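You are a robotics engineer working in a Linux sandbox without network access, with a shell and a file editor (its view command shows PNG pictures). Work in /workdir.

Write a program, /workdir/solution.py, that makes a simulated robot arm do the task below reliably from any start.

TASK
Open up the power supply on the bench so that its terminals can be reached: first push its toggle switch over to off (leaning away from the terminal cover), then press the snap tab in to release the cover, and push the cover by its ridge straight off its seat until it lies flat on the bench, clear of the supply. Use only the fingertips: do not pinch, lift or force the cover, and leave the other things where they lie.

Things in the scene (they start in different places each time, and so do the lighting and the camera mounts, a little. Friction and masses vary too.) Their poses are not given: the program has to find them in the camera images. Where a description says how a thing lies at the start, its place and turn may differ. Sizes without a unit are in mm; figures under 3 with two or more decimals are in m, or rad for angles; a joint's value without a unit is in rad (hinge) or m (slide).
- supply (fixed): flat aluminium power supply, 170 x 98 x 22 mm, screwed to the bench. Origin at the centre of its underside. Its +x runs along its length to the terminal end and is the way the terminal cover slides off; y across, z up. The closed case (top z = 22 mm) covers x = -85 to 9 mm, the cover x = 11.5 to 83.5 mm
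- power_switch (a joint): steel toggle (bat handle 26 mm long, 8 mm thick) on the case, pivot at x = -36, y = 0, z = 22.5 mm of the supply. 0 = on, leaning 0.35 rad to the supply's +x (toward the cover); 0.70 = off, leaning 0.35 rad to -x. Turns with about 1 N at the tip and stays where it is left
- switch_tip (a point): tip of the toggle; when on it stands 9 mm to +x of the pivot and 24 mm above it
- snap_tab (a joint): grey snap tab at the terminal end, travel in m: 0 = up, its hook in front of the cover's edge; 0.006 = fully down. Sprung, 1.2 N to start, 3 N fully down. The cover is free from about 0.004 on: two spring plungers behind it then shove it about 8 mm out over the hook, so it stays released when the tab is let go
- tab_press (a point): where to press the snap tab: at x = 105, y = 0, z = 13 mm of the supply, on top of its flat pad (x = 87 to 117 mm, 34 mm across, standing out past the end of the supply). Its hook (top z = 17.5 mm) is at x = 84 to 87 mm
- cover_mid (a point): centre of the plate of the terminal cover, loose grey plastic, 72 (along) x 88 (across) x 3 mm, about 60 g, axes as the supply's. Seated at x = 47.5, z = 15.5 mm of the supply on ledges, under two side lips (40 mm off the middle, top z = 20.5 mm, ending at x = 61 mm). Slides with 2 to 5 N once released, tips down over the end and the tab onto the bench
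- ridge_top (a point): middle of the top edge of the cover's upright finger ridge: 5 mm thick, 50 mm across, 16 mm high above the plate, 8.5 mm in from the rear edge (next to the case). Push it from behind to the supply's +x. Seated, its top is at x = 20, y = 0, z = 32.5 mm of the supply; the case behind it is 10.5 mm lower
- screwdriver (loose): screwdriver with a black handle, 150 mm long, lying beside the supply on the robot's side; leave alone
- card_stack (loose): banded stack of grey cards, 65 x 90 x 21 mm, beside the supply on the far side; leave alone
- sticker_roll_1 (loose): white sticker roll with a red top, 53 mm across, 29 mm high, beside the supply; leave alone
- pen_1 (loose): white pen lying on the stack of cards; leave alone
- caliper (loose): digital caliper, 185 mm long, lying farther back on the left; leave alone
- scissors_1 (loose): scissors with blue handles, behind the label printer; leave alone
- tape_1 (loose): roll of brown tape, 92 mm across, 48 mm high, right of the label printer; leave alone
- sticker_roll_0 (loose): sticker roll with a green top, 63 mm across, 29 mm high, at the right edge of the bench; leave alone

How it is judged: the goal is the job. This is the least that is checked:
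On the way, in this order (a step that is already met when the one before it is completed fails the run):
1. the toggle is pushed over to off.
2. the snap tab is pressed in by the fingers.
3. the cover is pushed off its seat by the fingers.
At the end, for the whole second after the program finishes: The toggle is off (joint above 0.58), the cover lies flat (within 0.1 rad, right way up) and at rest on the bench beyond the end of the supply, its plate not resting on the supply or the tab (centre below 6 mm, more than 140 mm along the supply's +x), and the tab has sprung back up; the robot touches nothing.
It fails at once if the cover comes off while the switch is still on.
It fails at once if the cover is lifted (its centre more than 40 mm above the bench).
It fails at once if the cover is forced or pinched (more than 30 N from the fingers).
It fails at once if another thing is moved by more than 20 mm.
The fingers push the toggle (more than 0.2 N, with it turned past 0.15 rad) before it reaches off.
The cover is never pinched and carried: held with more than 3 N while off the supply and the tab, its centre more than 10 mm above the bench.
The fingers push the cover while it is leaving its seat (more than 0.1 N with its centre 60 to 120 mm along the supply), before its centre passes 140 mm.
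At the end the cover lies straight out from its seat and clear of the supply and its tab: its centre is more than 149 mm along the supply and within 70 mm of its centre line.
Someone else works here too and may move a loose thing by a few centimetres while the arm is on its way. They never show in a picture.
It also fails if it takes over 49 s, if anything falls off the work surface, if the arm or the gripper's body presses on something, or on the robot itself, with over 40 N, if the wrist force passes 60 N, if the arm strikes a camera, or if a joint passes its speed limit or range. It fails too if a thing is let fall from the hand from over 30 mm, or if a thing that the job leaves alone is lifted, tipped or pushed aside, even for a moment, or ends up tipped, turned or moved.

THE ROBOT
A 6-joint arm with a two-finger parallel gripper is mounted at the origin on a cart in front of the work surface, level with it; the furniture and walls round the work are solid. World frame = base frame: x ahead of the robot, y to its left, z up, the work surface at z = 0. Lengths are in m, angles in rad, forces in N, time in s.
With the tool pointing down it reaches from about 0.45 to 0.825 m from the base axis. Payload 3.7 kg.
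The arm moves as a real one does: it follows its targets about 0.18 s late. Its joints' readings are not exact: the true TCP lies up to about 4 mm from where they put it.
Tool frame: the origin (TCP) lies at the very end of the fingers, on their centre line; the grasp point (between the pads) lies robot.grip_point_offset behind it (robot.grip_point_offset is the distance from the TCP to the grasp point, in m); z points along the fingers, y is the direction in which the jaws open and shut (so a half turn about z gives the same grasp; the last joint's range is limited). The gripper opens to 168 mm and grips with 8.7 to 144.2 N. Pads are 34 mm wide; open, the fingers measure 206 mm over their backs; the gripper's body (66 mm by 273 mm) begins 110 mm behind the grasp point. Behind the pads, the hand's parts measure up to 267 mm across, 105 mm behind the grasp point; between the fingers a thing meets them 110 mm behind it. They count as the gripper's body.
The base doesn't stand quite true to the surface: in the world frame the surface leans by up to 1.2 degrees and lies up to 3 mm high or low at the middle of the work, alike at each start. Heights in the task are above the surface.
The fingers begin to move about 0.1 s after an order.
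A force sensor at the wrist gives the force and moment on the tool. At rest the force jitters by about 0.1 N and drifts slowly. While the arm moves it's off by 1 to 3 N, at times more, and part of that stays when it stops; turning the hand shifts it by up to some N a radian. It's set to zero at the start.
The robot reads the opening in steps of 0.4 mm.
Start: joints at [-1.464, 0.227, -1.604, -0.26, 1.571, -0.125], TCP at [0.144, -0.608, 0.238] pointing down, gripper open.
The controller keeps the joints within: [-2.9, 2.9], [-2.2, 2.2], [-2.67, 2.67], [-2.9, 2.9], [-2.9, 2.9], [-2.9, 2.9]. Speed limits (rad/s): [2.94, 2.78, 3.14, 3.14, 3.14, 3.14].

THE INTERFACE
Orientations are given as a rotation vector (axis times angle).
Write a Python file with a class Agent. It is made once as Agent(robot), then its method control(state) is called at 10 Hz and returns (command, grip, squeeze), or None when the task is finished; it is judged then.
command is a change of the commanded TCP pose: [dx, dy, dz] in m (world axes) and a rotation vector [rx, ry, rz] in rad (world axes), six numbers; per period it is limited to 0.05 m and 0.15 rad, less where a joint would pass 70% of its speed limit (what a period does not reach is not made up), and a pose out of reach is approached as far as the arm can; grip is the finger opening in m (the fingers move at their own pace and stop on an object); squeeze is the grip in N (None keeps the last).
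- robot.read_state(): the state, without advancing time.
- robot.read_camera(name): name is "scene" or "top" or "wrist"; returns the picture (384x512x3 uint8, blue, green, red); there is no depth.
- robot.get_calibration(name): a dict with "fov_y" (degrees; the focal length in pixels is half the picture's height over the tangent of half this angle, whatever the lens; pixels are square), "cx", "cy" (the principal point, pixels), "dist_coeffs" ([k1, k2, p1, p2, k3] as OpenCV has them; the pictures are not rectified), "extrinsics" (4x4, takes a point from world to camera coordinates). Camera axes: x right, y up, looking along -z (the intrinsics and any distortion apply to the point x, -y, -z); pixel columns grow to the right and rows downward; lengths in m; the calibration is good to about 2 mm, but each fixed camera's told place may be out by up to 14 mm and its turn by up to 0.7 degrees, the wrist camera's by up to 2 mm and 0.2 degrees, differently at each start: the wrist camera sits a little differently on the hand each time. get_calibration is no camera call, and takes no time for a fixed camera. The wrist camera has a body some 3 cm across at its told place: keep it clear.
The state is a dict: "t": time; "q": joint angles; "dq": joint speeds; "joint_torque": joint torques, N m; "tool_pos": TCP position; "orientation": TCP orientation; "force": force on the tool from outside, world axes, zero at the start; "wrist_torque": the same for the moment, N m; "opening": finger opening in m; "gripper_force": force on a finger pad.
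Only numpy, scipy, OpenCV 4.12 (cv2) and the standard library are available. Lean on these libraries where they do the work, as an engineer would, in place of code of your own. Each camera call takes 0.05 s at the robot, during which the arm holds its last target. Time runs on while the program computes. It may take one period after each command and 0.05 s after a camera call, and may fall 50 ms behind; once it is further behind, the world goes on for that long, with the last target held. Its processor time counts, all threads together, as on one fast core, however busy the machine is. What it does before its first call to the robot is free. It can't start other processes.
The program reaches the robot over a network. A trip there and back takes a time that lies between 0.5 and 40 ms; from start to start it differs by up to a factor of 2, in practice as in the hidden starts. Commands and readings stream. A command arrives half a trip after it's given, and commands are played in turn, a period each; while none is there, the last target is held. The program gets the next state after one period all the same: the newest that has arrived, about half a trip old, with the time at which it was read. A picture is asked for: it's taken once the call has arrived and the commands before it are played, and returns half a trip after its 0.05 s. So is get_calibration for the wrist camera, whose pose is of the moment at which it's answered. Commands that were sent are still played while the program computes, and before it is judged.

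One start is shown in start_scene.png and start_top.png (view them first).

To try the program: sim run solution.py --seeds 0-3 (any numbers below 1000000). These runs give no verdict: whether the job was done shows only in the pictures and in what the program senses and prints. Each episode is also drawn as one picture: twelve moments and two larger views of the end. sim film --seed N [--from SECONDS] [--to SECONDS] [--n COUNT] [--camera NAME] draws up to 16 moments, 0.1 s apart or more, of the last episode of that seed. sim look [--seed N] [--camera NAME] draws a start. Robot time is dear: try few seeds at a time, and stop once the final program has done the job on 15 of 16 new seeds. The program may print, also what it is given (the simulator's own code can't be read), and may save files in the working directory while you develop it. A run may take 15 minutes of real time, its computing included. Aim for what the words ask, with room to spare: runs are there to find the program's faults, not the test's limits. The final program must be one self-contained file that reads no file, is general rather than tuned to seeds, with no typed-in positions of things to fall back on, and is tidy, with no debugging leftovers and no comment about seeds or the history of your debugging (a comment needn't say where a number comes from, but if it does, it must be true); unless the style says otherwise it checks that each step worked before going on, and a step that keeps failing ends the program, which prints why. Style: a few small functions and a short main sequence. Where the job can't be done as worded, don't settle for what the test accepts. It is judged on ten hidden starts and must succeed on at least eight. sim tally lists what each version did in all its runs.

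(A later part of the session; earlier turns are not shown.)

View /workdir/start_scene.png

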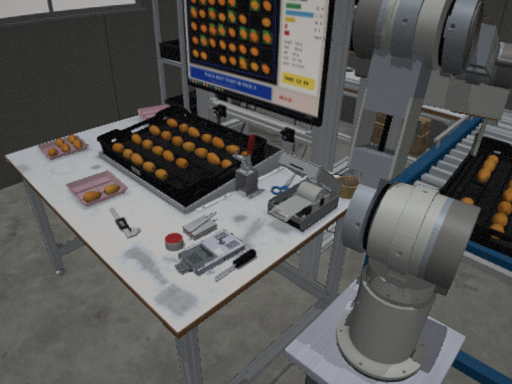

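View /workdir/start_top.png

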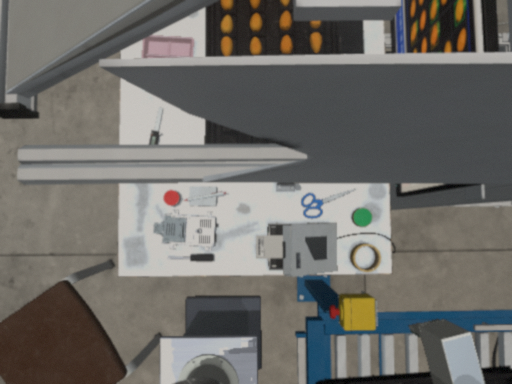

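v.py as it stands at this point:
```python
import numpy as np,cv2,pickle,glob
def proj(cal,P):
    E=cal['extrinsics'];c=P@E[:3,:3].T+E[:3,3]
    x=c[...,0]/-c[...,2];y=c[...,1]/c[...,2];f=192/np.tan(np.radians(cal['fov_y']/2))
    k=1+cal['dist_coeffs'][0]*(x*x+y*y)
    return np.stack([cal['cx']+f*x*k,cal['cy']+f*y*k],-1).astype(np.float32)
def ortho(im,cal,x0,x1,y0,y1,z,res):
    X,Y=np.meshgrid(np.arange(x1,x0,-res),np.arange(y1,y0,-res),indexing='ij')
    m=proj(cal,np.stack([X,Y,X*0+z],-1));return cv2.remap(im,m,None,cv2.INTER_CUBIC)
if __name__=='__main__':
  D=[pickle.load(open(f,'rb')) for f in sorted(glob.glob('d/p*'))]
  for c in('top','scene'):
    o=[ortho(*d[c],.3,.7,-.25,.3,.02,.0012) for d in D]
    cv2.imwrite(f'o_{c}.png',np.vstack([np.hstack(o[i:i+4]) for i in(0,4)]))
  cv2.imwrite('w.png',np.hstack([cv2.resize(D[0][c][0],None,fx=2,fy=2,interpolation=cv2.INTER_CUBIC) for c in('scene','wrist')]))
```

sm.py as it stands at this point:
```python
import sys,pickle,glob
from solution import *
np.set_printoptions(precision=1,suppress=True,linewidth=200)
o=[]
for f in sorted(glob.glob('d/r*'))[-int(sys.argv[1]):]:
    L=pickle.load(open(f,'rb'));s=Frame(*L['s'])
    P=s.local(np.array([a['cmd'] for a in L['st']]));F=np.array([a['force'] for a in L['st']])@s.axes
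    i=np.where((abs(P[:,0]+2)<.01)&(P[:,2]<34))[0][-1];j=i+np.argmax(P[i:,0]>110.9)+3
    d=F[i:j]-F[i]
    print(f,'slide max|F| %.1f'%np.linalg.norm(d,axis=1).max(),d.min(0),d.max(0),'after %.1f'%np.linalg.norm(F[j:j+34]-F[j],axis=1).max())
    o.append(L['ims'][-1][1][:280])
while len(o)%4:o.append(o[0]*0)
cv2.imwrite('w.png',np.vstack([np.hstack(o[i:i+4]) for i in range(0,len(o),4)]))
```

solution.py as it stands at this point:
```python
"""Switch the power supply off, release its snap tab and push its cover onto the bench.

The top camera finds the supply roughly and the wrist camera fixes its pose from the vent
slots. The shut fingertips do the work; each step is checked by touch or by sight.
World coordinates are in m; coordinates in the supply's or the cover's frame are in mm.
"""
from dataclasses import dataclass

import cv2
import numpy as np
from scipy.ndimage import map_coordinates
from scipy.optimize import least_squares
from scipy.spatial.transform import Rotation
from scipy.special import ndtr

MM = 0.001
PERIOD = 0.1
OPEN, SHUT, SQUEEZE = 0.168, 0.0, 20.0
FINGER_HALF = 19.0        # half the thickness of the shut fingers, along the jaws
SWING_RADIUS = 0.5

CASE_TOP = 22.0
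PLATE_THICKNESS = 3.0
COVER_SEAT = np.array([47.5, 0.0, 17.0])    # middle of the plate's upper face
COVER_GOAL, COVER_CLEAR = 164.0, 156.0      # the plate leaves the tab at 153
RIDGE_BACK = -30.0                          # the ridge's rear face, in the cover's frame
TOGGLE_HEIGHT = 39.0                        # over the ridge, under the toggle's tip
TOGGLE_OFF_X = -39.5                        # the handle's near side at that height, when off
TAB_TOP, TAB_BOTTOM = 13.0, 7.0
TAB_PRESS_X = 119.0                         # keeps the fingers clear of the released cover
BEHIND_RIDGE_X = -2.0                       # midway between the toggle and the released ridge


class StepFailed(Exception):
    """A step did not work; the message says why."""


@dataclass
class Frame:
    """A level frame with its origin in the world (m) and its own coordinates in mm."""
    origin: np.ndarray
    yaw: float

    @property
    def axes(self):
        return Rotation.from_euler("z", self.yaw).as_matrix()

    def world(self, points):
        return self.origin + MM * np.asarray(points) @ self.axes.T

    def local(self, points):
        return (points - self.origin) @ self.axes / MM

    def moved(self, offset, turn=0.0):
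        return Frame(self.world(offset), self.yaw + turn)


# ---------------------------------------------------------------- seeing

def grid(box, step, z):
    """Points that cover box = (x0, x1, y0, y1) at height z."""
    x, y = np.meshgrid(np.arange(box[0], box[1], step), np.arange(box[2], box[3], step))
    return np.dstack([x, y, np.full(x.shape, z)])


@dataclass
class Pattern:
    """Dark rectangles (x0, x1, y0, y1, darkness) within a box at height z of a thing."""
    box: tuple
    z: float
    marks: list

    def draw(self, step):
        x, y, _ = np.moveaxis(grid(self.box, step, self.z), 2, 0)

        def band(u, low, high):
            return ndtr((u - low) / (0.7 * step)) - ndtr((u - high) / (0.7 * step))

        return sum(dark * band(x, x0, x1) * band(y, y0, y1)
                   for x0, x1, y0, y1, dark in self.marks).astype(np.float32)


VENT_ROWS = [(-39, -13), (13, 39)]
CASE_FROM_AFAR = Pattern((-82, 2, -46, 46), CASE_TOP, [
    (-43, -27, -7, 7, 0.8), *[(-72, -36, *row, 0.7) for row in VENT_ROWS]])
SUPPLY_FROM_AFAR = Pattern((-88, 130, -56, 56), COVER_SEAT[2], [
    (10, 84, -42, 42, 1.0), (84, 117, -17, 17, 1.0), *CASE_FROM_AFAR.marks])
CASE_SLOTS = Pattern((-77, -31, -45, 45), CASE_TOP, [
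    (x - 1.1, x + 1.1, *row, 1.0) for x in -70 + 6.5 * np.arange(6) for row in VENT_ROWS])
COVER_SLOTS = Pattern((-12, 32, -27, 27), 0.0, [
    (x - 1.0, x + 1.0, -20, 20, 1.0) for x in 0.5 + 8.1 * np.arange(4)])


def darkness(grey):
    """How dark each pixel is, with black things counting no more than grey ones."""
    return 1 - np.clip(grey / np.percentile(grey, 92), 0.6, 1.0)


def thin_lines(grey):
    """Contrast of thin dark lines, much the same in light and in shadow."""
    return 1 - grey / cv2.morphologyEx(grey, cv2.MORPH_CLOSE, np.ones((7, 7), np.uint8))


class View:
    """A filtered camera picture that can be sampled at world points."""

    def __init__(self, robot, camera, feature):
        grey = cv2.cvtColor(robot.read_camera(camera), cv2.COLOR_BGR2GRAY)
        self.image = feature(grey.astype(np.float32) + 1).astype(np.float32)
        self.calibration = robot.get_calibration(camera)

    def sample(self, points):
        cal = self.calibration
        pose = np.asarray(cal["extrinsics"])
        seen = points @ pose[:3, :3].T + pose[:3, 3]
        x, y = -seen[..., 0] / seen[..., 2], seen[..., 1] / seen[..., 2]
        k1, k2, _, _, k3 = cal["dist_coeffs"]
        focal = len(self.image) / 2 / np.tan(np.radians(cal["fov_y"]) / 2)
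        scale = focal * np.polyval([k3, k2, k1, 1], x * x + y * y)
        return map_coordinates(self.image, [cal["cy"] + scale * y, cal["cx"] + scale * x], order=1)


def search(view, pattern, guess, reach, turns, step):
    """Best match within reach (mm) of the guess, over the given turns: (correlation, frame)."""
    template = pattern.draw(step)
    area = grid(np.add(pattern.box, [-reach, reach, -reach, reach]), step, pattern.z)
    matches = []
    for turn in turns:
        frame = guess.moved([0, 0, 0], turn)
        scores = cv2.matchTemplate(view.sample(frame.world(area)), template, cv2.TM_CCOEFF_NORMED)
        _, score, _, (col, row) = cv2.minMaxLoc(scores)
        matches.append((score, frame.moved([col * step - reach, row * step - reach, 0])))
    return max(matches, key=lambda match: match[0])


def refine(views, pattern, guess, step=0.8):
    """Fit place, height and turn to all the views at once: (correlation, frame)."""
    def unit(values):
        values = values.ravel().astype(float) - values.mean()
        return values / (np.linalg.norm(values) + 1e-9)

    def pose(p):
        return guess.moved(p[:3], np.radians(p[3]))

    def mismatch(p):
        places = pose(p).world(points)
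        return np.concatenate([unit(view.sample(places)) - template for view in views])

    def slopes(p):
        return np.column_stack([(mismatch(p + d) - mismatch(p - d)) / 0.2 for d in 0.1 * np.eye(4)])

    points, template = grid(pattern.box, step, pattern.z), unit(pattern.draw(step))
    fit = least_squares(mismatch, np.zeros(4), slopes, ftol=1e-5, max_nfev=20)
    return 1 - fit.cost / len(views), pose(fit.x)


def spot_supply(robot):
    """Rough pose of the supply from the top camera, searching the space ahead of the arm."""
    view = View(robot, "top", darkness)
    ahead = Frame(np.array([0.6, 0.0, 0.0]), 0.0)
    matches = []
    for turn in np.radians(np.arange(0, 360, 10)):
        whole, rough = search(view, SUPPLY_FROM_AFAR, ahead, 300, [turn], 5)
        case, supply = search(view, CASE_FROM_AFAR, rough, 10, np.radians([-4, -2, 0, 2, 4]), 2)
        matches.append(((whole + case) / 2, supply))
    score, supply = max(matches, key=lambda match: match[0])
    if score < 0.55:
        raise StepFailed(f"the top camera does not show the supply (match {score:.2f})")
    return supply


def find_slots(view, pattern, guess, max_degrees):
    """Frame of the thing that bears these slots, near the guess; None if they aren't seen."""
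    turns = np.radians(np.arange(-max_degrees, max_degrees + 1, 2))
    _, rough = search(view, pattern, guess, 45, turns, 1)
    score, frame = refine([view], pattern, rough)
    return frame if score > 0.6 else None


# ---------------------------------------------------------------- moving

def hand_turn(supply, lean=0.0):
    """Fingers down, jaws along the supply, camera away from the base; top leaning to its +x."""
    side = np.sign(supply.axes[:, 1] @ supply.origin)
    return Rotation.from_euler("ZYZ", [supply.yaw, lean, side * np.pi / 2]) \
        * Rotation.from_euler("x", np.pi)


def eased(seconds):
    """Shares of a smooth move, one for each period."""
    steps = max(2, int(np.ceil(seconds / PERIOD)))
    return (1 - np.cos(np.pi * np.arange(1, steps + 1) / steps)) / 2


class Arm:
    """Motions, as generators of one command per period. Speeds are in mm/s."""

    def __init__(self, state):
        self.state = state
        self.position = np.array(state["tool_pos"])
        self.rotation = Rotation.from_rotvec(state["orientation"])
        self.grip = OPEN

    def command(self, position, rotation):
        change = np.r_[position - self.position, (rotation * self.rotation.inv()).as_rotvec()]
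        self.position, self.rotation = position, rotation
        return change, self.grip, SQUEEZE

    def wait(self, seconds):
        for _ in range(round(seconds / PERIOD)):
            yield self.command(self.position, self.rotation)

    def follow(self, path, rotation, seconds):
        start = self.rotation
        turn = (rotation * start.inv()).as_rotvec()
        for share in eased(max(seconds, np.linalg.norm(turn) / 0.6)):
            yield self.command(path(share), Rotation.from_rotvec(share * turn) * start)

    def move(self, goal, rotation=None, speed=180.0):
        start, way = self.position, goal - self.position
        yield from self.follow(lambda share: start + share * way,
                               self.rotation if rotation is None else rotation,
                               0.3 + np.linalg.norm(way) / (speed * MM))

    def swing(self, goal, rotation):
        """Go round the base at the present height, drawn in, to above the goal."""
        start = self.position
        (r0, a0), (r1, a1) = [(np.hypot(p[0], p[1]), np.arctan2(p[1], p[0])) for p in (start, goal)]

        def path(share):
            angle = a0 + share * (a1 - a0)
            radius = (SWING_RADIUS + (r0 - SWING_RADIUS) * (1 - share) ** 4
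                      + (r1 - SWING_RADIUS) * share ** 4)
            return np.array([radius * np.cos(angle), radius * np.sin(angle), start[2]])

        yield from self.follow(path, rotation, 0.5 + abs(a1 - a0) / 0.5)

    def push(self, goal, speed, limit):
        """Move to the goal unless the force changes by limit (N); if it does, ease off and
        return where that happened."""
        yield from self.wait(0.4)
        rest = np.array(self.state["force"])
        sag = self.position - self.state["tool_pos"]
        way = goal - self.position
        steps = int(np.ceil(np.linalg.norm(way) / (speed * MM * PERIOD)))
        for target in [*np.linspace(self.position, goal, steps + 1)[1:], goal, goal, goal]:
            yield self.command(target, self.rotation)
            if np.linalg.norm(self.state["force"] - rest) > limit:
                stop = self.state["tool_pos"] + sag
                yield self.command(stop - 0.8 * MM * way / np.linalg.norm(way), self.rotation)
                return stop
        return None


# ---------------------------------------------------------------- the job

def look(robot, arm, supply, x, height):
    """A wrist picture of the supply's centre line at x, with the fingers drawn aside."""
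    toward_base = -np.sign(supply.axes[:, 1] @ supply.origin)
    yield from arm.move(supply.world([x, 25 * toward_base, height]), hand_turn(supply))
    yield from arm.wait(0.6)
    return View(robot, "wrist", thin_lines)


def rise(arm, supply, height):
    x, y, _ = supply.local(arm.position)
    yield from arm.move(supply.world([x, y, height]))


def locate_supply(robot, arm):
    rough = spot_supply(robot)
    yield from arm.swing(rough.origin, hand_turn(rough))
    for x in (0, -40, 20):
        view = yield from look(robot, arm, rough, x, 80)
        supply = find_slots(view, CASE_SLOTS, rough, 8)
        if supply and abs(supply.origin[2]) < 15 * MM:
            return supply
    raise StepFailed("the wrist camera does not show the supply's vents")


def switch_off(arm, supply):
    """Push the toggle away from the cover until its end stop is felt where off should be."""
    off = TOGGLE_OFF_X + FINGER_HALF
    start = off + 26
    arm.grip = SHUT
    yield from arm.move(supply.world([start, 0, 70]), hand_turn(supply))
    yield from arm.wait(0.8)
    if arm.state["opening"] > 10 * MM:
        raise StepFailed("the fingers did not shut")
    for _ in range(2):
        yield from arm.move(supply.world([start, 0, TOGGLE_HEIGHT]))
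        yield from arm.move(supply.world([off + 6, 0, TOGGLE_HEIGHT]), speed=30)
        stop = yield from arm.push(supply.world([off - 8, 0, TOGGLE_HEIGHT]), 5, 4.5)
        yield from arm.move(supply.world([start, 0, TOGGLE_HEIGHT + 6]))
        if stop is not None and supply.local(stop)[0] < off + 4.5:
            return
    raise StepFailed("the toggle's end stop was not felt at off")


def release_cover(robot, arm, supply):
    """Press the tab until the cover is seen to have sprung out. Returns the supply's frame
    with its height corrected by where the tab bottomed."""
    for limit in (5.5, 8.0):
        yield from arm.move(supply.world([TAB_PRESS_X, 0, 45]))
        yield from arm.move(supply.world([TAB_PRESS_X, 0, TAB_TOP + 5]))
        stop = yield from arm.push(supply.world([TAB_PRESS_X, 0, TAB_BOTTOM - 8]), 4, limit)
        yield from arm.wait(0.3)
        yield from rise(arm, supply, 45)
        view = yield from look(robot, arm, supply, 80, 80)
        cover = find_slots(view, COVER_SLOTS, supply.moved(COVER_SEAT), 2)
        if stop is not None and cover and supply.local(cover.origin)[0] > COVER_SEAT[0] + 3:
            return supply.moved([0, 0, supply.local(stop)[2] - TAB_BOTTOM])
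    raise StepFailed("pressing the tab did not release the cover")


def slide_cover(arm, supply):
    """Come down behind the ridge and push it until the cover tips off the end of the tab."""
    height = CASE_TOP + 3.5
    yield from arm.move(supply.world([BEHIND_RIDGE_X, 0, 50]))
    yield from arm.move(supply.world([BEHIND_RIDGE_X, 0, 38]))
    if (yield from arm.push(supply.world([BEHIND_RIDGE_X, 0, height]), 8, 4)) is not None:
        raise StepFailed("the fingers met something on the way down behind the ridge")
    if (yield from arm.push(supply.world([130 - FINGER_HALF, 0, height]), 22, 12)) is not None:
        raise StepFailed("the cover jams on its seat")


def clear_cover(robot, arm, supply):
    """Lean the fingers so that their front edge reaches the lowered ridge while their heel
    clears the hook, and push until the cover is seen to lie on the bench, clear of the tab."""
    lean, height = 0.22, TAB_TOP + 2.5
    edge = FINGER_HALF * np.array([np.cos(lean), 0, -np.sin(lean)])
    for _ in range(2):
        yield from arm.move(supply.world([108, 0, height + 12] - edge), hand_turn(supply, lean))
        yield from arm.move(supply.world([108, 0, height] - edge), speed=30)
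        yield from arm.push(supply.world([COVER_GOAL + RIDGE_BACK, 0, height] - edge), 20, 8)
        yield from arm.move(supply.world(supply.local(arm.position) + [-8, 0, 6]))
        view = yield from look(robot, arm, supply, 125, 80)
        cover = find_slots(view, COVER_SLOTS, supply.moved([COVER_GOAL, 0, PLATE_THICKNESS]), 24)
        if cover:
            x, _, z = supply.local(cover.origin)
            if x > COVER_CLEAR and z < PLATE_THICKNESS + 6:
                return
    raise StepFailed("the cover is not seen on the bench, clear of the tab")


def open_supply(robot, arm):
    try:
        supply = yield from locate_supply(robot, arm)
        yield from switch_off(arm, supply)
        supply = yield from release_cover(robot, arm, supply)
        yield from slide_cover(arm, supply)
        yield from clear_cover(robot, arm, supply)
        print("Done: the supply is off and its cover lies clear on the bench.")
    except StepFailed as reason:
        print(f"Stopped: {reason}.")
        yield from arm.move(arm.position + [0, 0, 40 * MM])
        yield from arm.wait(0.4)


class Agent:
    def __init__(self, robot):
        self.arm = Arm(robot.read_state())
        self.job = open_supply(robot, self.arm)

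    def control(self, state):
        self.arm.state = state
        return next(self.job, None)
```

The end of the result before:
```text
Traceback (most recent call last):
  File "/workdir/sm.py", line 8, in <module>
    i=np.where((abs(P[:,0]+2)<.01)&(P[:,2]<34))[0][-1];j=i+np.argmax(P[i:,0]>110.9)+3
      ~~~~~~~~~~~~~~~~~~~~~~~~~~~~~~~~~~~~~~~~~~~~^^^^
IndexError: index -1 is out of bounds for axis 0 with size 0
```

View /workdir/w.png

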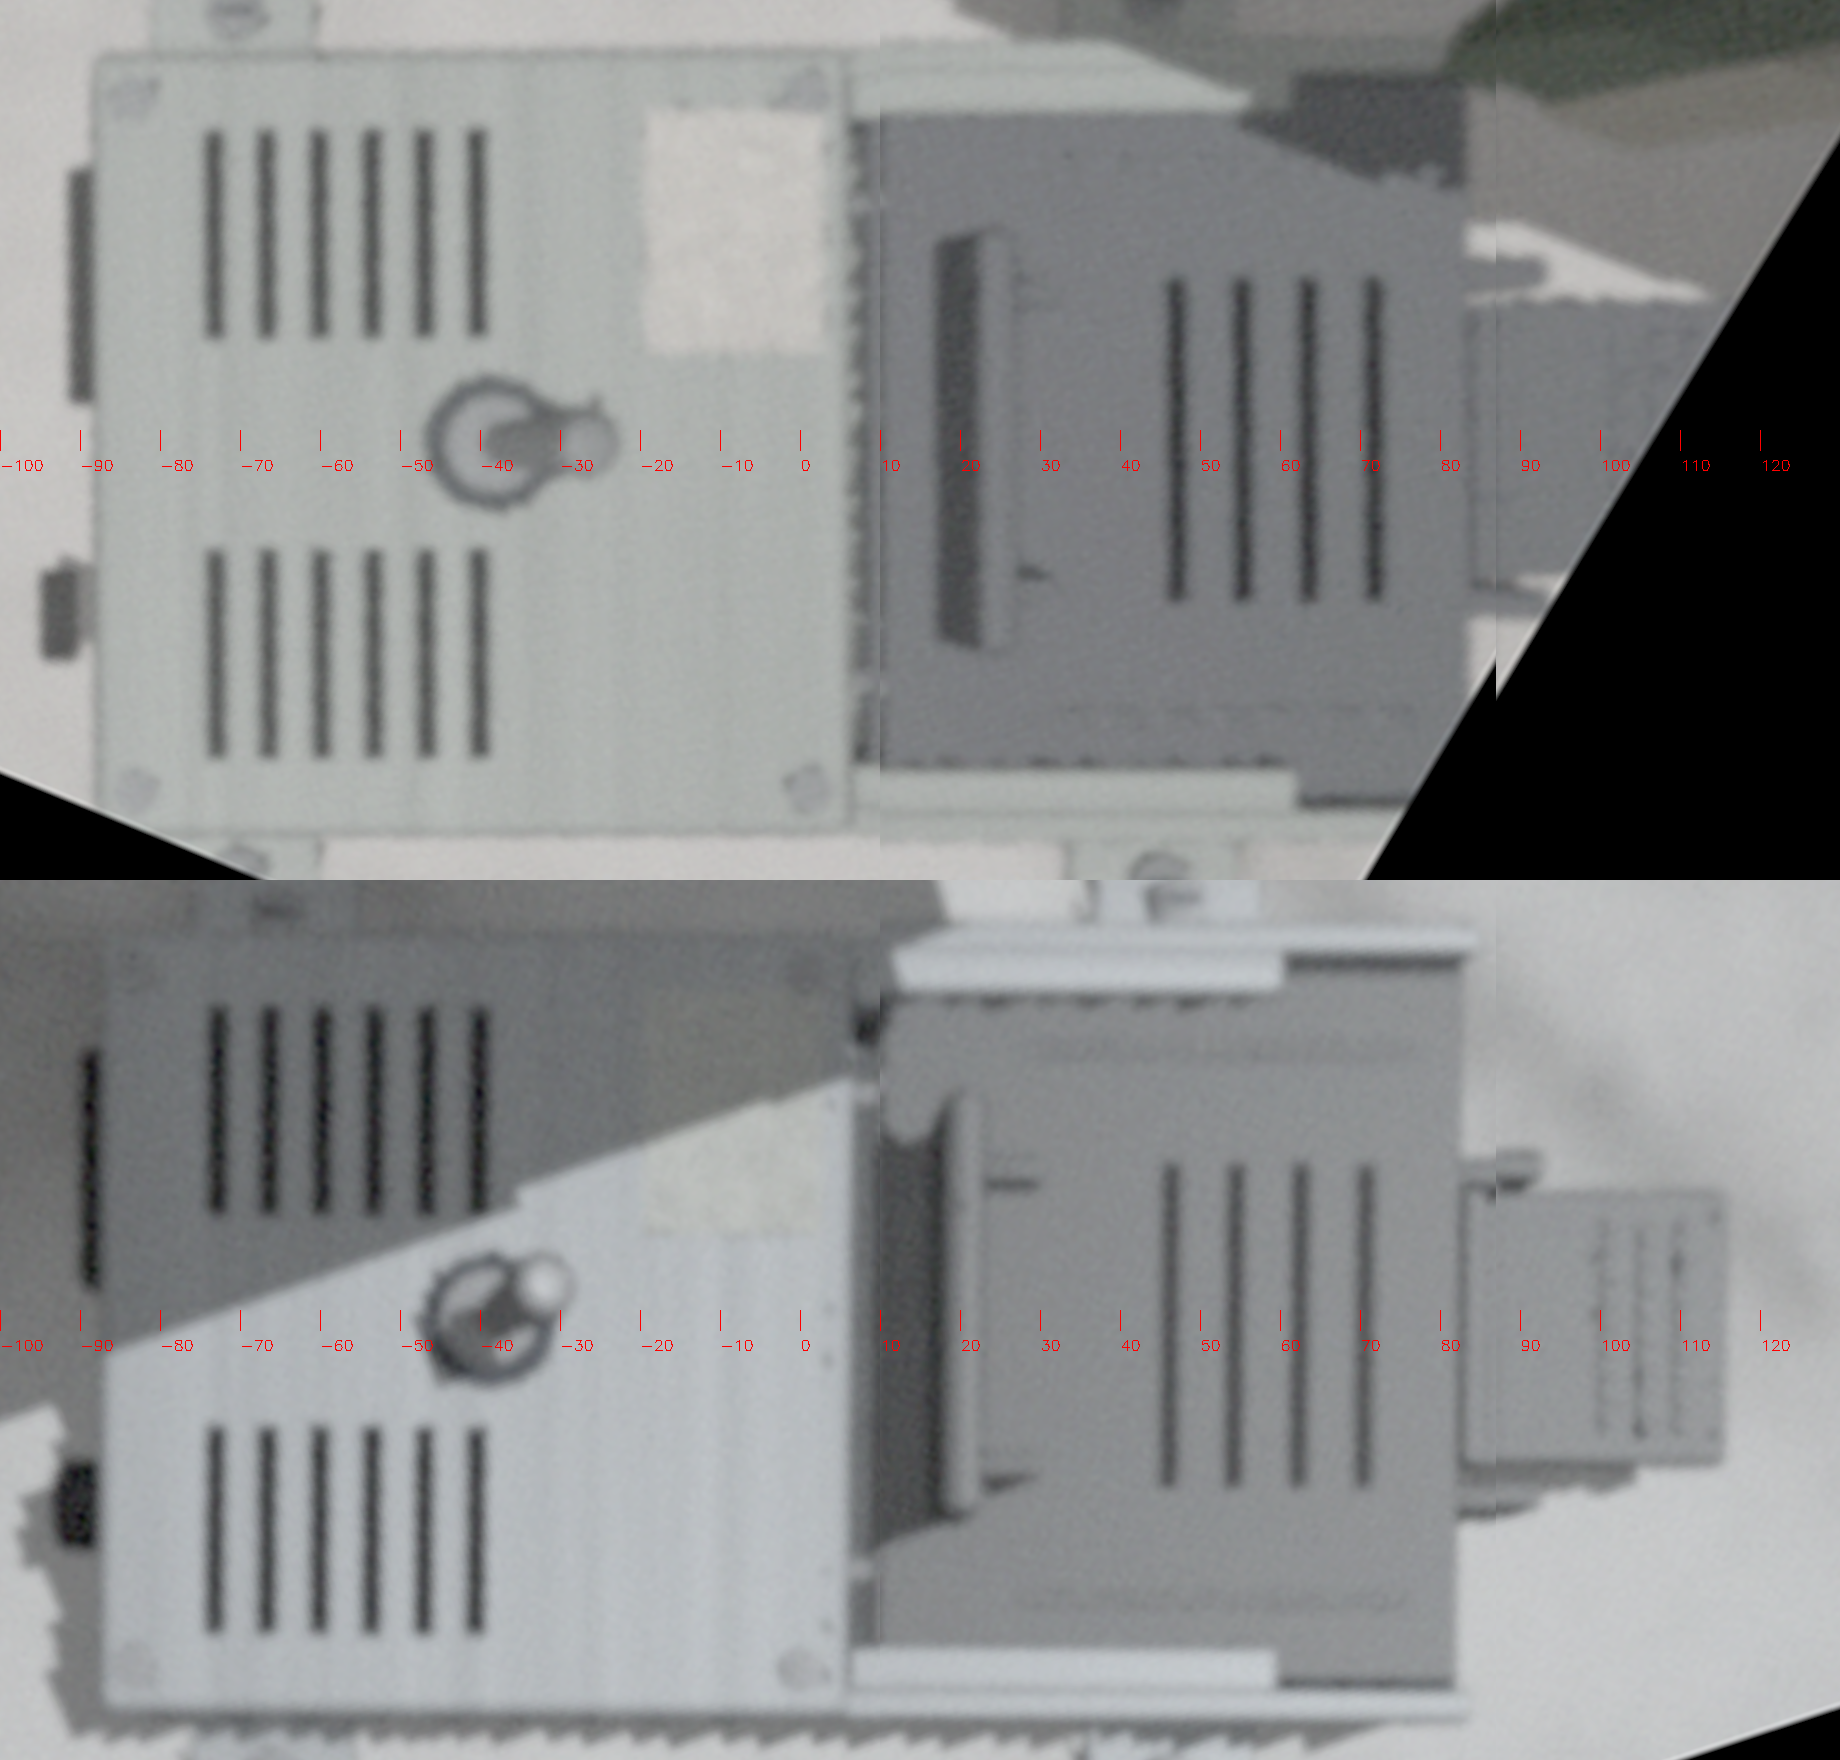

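```bash
cd /workdir; python3 - <<'E'
s=open('sm.py').read()
s=s.replace("    o.append(L['ims'][-1][1][:280])","""    from v import proj
    _,im,cal=L['ims'][-1];im=im.copy()
    for a,c in((.35,(0,0,255)),(-.35,(0,255,0))):
        u=proj(cal,s.world([-36+26*np.sin(a),0,22.5+26*np.cos(a)]));cv2.circle(im,tuple(int(round(k*8)) for k in u),12,c,-1,cv2.LINE_AA,3)
    o.append(im[:280])""")
open('sm.py','w').write(s)
E
python3 sm.py 6
```

View /workdir/w.png

```text
d/r1799214564.01.pkl slide max|F| 1.6 [-1.1 -0.4 -1. ] [1.1 1.4 1.4] after 1.4
d/r1799214564.28.pkl slide max|F| 1.8 [-1.4 -0.7 -1.3] [1.  0.9 1.6] after 1.6
d/r1799214564.52.pkl slide max|F| 2.8 [-2.6 -0.4 -0.7] [0.1 0.6 2. ] after 2.0
d/r1799214566.69.pkl slide max|F| 2.2 [-1.8 -1.2 -1. ] [0.5 0.4 1.2] after 1.5
d/r1799214583.40.pkl slide max|F| 1.8 [-1.8 -0.8 -1.3] [0.4 0.6 1.2] after 1.5
d/r1799214585.55.pkl slide max|F| 2.2 [-2.1 -0.7 -1. ] [0.  0.7 1.4] after 2.2
```

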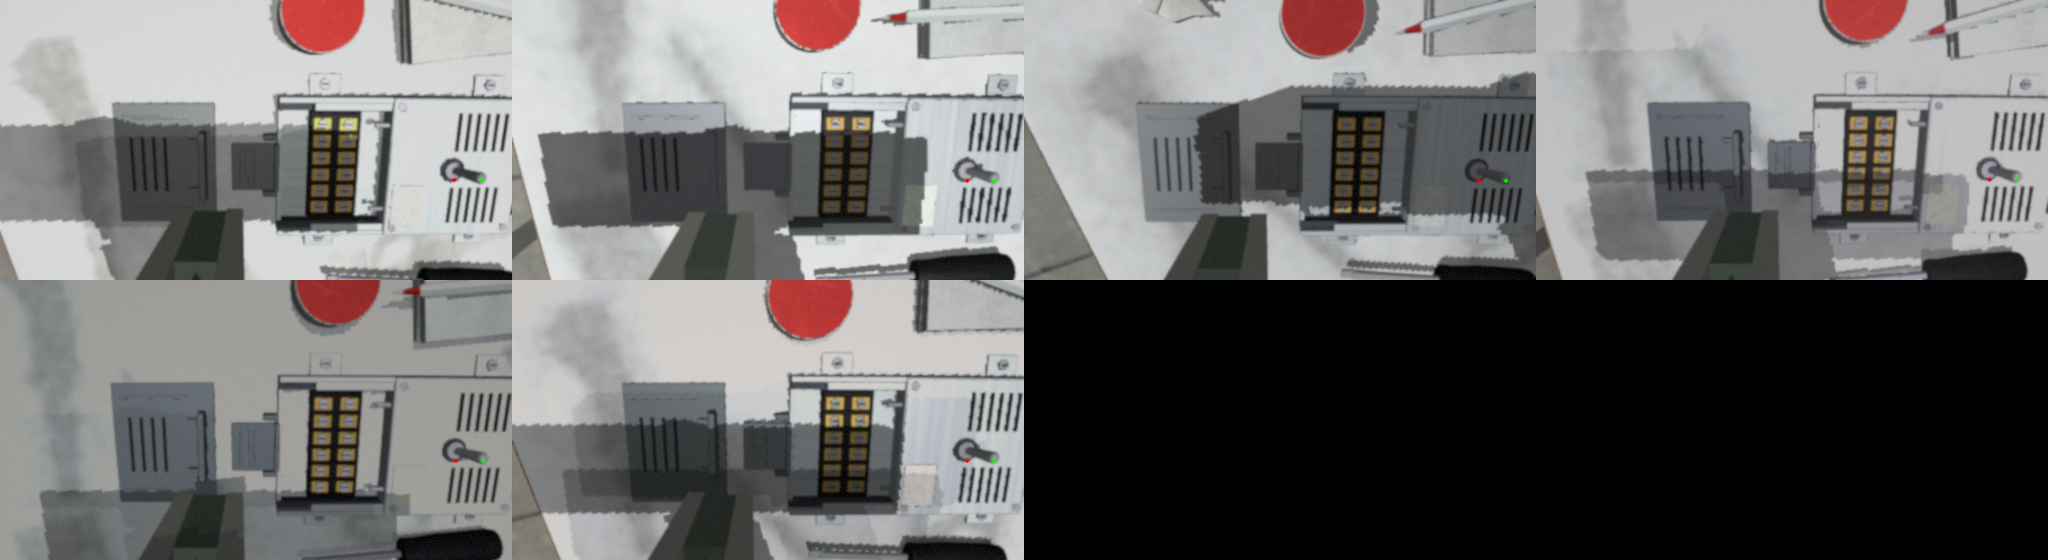

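```bash
cd /workdir; python3 - <<'E'
s=open('solution.py').read()
def rep(a,b):
    global s
    assert s.count(a)==1,a
    s=s.replace(a,b)
rep("height]), 8, 4))","height]), 8, 5))")
rep("""            x, _, z = supply.local(cover.origin)
            if x > COVER_CLEAR and z < PLATE_THICKNESS + 6:
                return
""","""            x, y, z = supply.local(cover.origin)
            if x > COVER_CLEAR and z < PLATE_THICKNESS + 6:
                return x, y
""")
rep("        yield from clear_cover(","        x, y = yield from clear_cover(")
rep('print("Done: the supply is off and its cover lies clear on the bench.")','print(f"Done: switched off; the cover lies {x:.0f} mm along, {abs(y):.0f} mm off line.")')
open('solution.py','w').write(s)
E
sim run solution.py --seeds 100-107 | grep -v drawn
```

```text
seed 100: ran (34.24 s, 0.33 s of it while the program computed)
  peaks (forces smoothed over 0.04 s; joint_speed as a share of its limit): {'wrist_N': 12.51, 'joint_speed': 0.24}
  printed:
    Done: switched off; the cover lies 165 mm along, 0 mm off line.
seed 101: ran (33.96 s, 0.34 s of it while the program computed)
  peaks (forces smoothed over 0.04 s; joint_speed as a share of its limit): {'wrist_N': 9.15, 'joint_speed': 0.24}
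  printed:
    Done: switched off; the cover lies 165 mm along, 1 mm off line.
seed 102: ran (32.89 s, 0.38 s of it while the program computed)
  peaks (forces smoothed over 0.04 s; joint_speed as a share of its limit): {'wrist_N': 11.82, 'joint_speed': 0.24}
  printed:
    Done: switched off; the cover lies 165 mm along, 0 mm off line.
seed 103: ran (33.66 s, 0.34 s of it while the program computed)
  peaks (forces smoothed over 0.04 s; joint_speed as a share of its limit): {'wrist_N': 14.65, 'joint_speed': 0.27}
  printed:
    Done: switched off; the cover lies 165 mm along, 0 mm off line.
seed 104: ran (33.96 s, 0.34 s of it while the program computed)
  peaks (forces smoothed over 0.04 s; joint_speed as a share of its limit): {'wrist_N': 11.01, 'joint_speed': 0.23}
  printed:
    Done: switched off; the cover lies 166 mm along, 0 mm off line.
seed 105: ran (33.48 s, 0.37 s of it while the program computed)
  peaks (forces smoothed over 0.04 s; joint_speed as a share of its limit): {'wrist_N': 10.95, 'joint_speed': 0.23}
  printed:
    Done: switched off; the cover lies 164 mm along, 0 mm off line.
seed 106: ran (33.77 s, 0.35 s of it while the program computed)
  peaks (forces smoothed over 0.04 s; joint_speed as a share of its limit): {'wrist_N': 12.85, 'joint_speed': 0.24}
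  printed:
    Done: switched off; the cover lies 166 mm along, 1 mm off line.
seed 107: ran (33.66 s, 0.34 s of it while the program computed)
  peaks (forces smoothed over 0.04 s; joint_speed as a share of its limit): {'wrist_N': 12.4, 'joint_speed': 0.24}
  printed:
    Done: switched off; the cover lies 165 mm along, 0 mm off line.
8 run
```

```bash
cd /workdir; sim run solution.py --seeds 108-115 | grep -v drawn; python3 - <<'E'
import cv2,glob,numpy as np
o=[]
for s in range(100,116):
    f=glob.glob(f'pics/film_*_{s}.png')
    if not f: print('no film',s);continue
    a=cv2.resize(cv2.imread(f[0])[675:,:600],(500,375),interpolation=cv2.INTER_AREA);cv2.putText(a,str(s),(10,360),0,1,(0,255,255),2);o.append(a)
while len(o)%4:o.append(o[0]*0)
cv2.imwrite('ends.png',np.vstack([np.hstack(o[i:i+4]) for i in range(0,len(o),4)]))
E
sim tally
```

```text
seed 108: ran (33.46 s, 0.34 s of it while the program computed)
  peaks (forces smoothed over 0.04 s; joint_speed as a share of its limit): {'wrist_N': 10.19, 'joint_speed': 0.23}
  printed:
    Done: switched off; the cover lies 166 mm along, 1 mm off line.
seed 109: ran (33.32 s, 0.4 s of it while the program computed)
  peaks (forces smoothed over 0.04 s; joint_speed as a share of its limit): {'wrist_N': 11.55, 'joint_speed': 0.23}
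  printed:
    Done: switched off; the cover lies 163 mm along, 0 mm off line.
seed 110: ran (34.24 s, 0.33 s of it while the program computed)
  peaks (forces smoothed over 0.04 s; joint_speed as a share of its limit): {'wrist_N': 11.64, 'joint_speed': 0.24}
  printed:
    Done: switched off; the cover lies 165 mm along, 0 mm off line.
seed 111: ran (2.56 s, 0.21 s of it while the program computed)
  peaks (forces smoothed over 0.04 s; joint_speed as a share of its limit): {'wrist_N': 1.1, 'joint_speed': 0.09}
  printed:
    Stopped: the top camera does not show the supply (match 0.54).
seed 112: ran (33.27 s, 0.35 s of it while the program computed)
  peaks (forces smoothed over 0.04 s; joint_speed as a share of its limit): {'wrist_N': 11.23, 'joint_speed': 0.23}
  printed:
    Done: switched off; the cover lies 164 mm along, 0 mm off line.
seed 113: ran (33.25 s, 0.34 s of it while the program computed)
  peaks (forces smoothed over 0.04 s; joint_speed as a share of its limit): {'wrist_N': 12.48, 'joint_speed': 0.25}
  printed:
    Done: switched off; the cover lies 165 mm along, 0 mm off line.
seed 114: ran (33.26 s, 0.34 s of it while the program computed)
  peaks (forces smoothed over 0.04 s; joint_speed as a share of its limit): {'wrist_N': 11.5, 'joint_speed': 0.3}
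  printed:
    Done: switched off; the cover lies 166 mm along, 0 mm off line.
seed 115: ran (33.08 s, 0.37 s of it while the program computed)
  peaks (forces smoothed over 0.04 s; joint_speed as a share of its limit): {'wrist_N': 10.71, 'joint_speed': 0.24}
  printed:
    Done: switched off; the cover lies 166 mm along, 0 mm off line.
8 run
version 1, probe.py: 8 runs, on seeds 0-7; peak wrist force 0 N, highest fall 0 mm, largest shift of a thing to be left alone 0 mm
version 2, probe2.py: 4 runs, on seeds 0-3; peak wrist force 1 N, highest fall 0 mm, largest shift of a thing to be left alone 0 mm
version 3, logged.py: 2 runs, on seeds 0-1; peak wrist force 30 N, highest fall 1 mm, largest shift of a thing to be left alone 0 mm
version 4, logged.py: 6 runs, on seeds 2-7; peak wrist force 13 N, highest fall 2 mm, largest shift of a thing to be left alone 0 mm
version 5, solution.py as it stands: 16 runs, on seeds 100-115; peak wrist force 15 N, highest fall 2 mm, largest shift of a thing to be left alone 0 mm
```

View /workdir/ends.png

```bash
cd /workdir; sim look --seed 111 --camera top; f=$(ls -t pics/*.png | head -1); echo $f; python3 -c "
import cv2;a=cv2.imread('$f');print(a.shape);cv2.imwrite('l111.png',cv2.resize(a,None,fx=3,fy=3,interpolation=cv2.INTER_CUBIC))"
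```

View /workdir/l111.png

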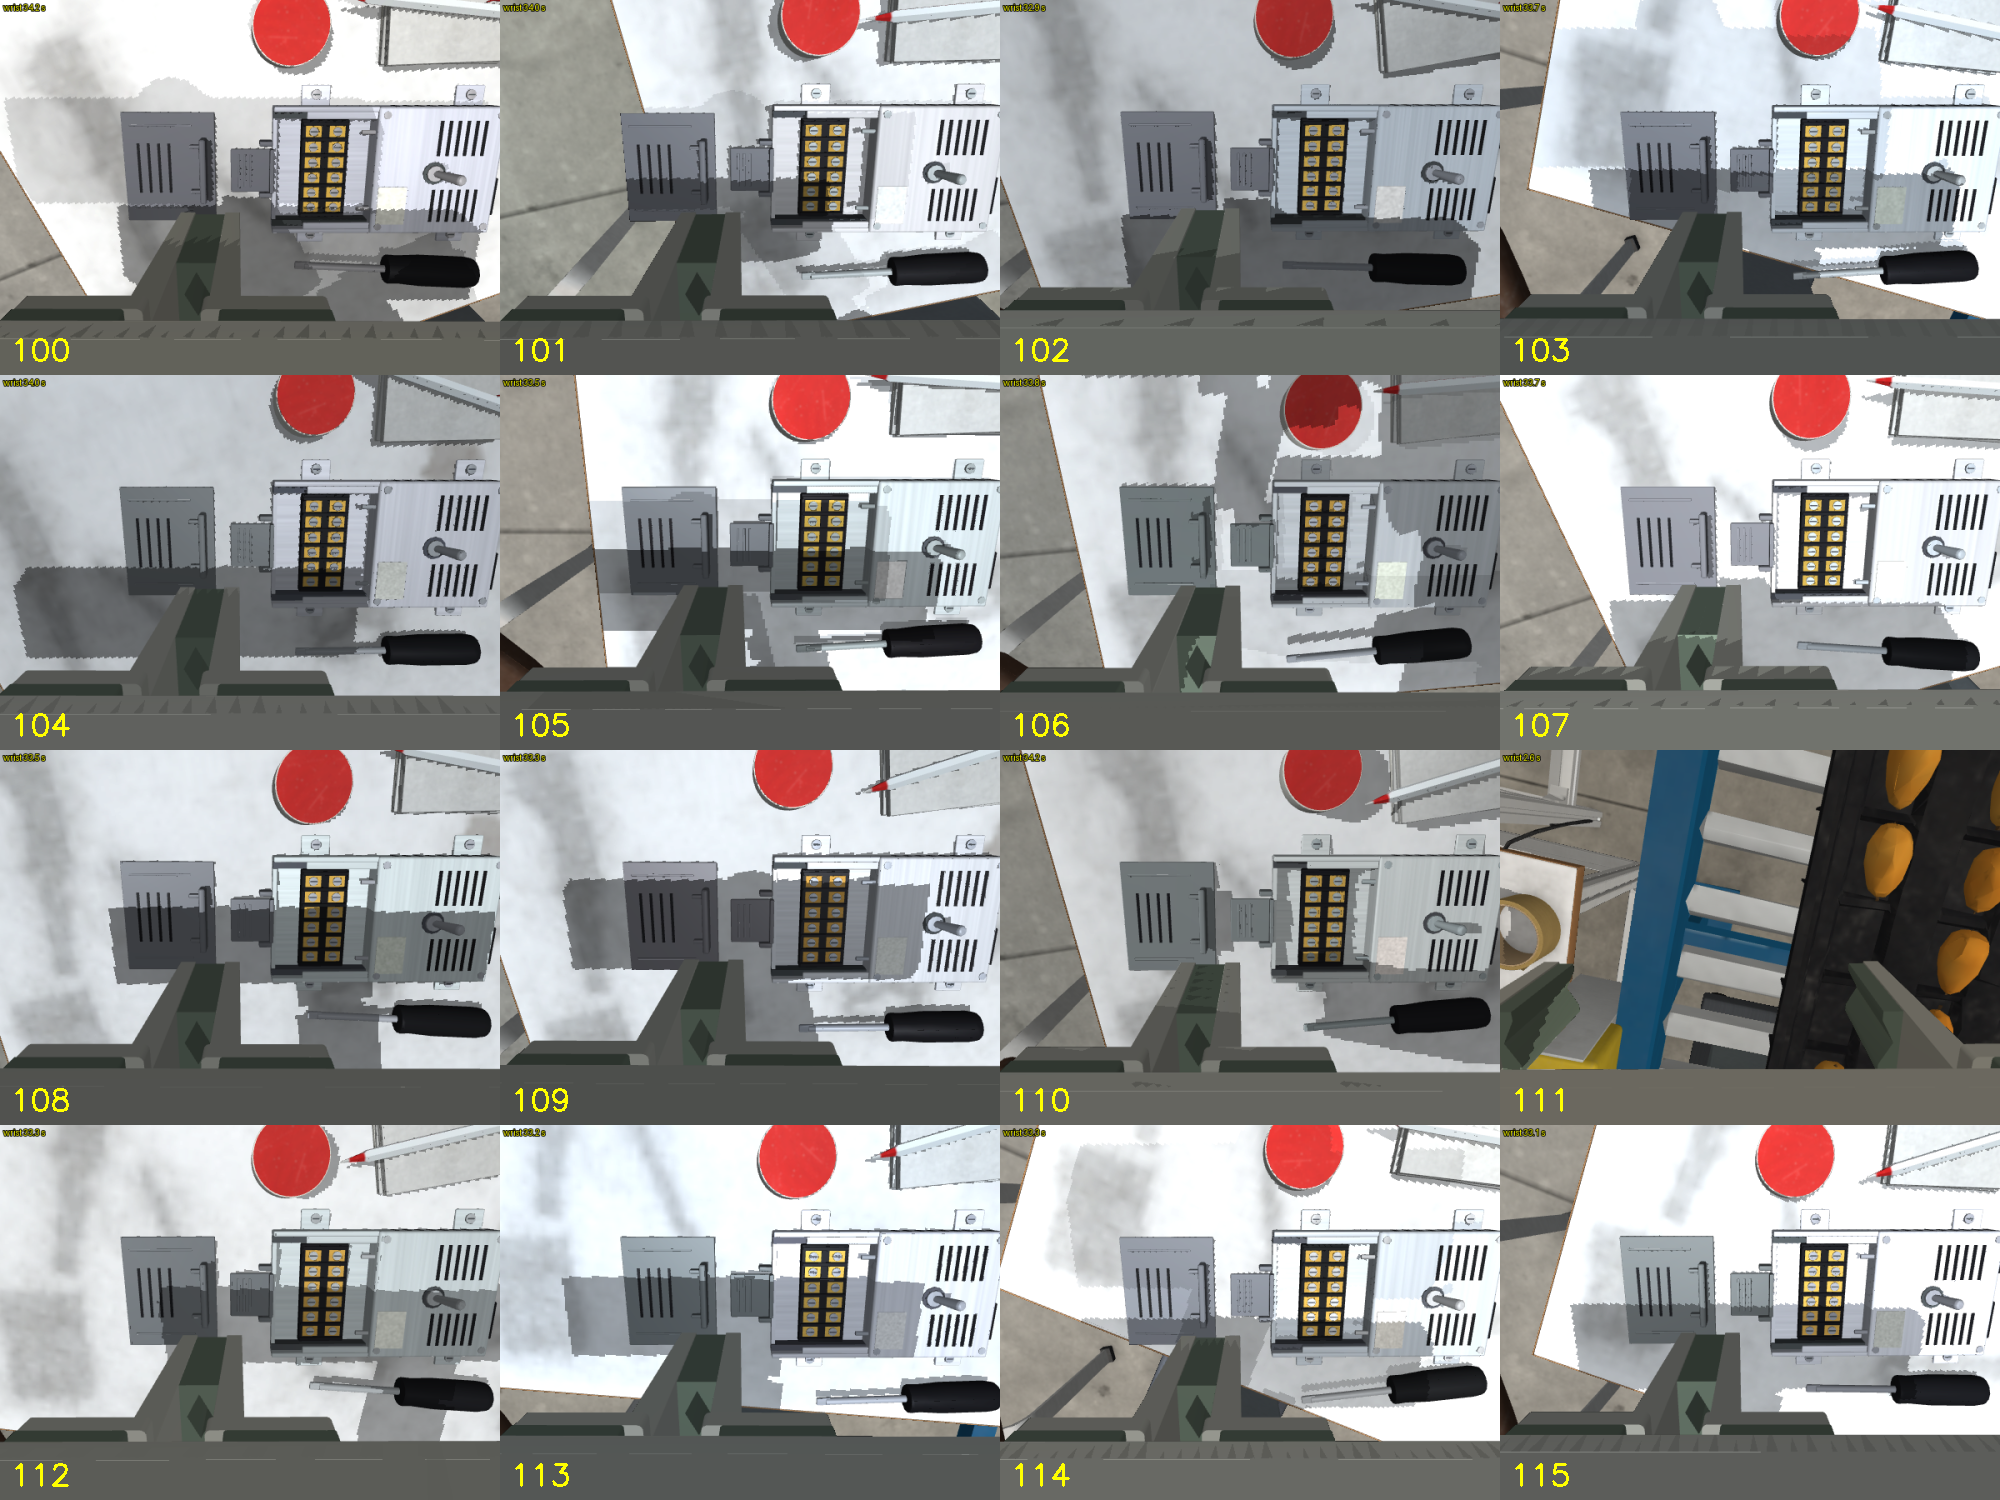

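```text
picture: /workdir/pics/look_1.png
pics/look_1.png
(384, 512, 3)
```

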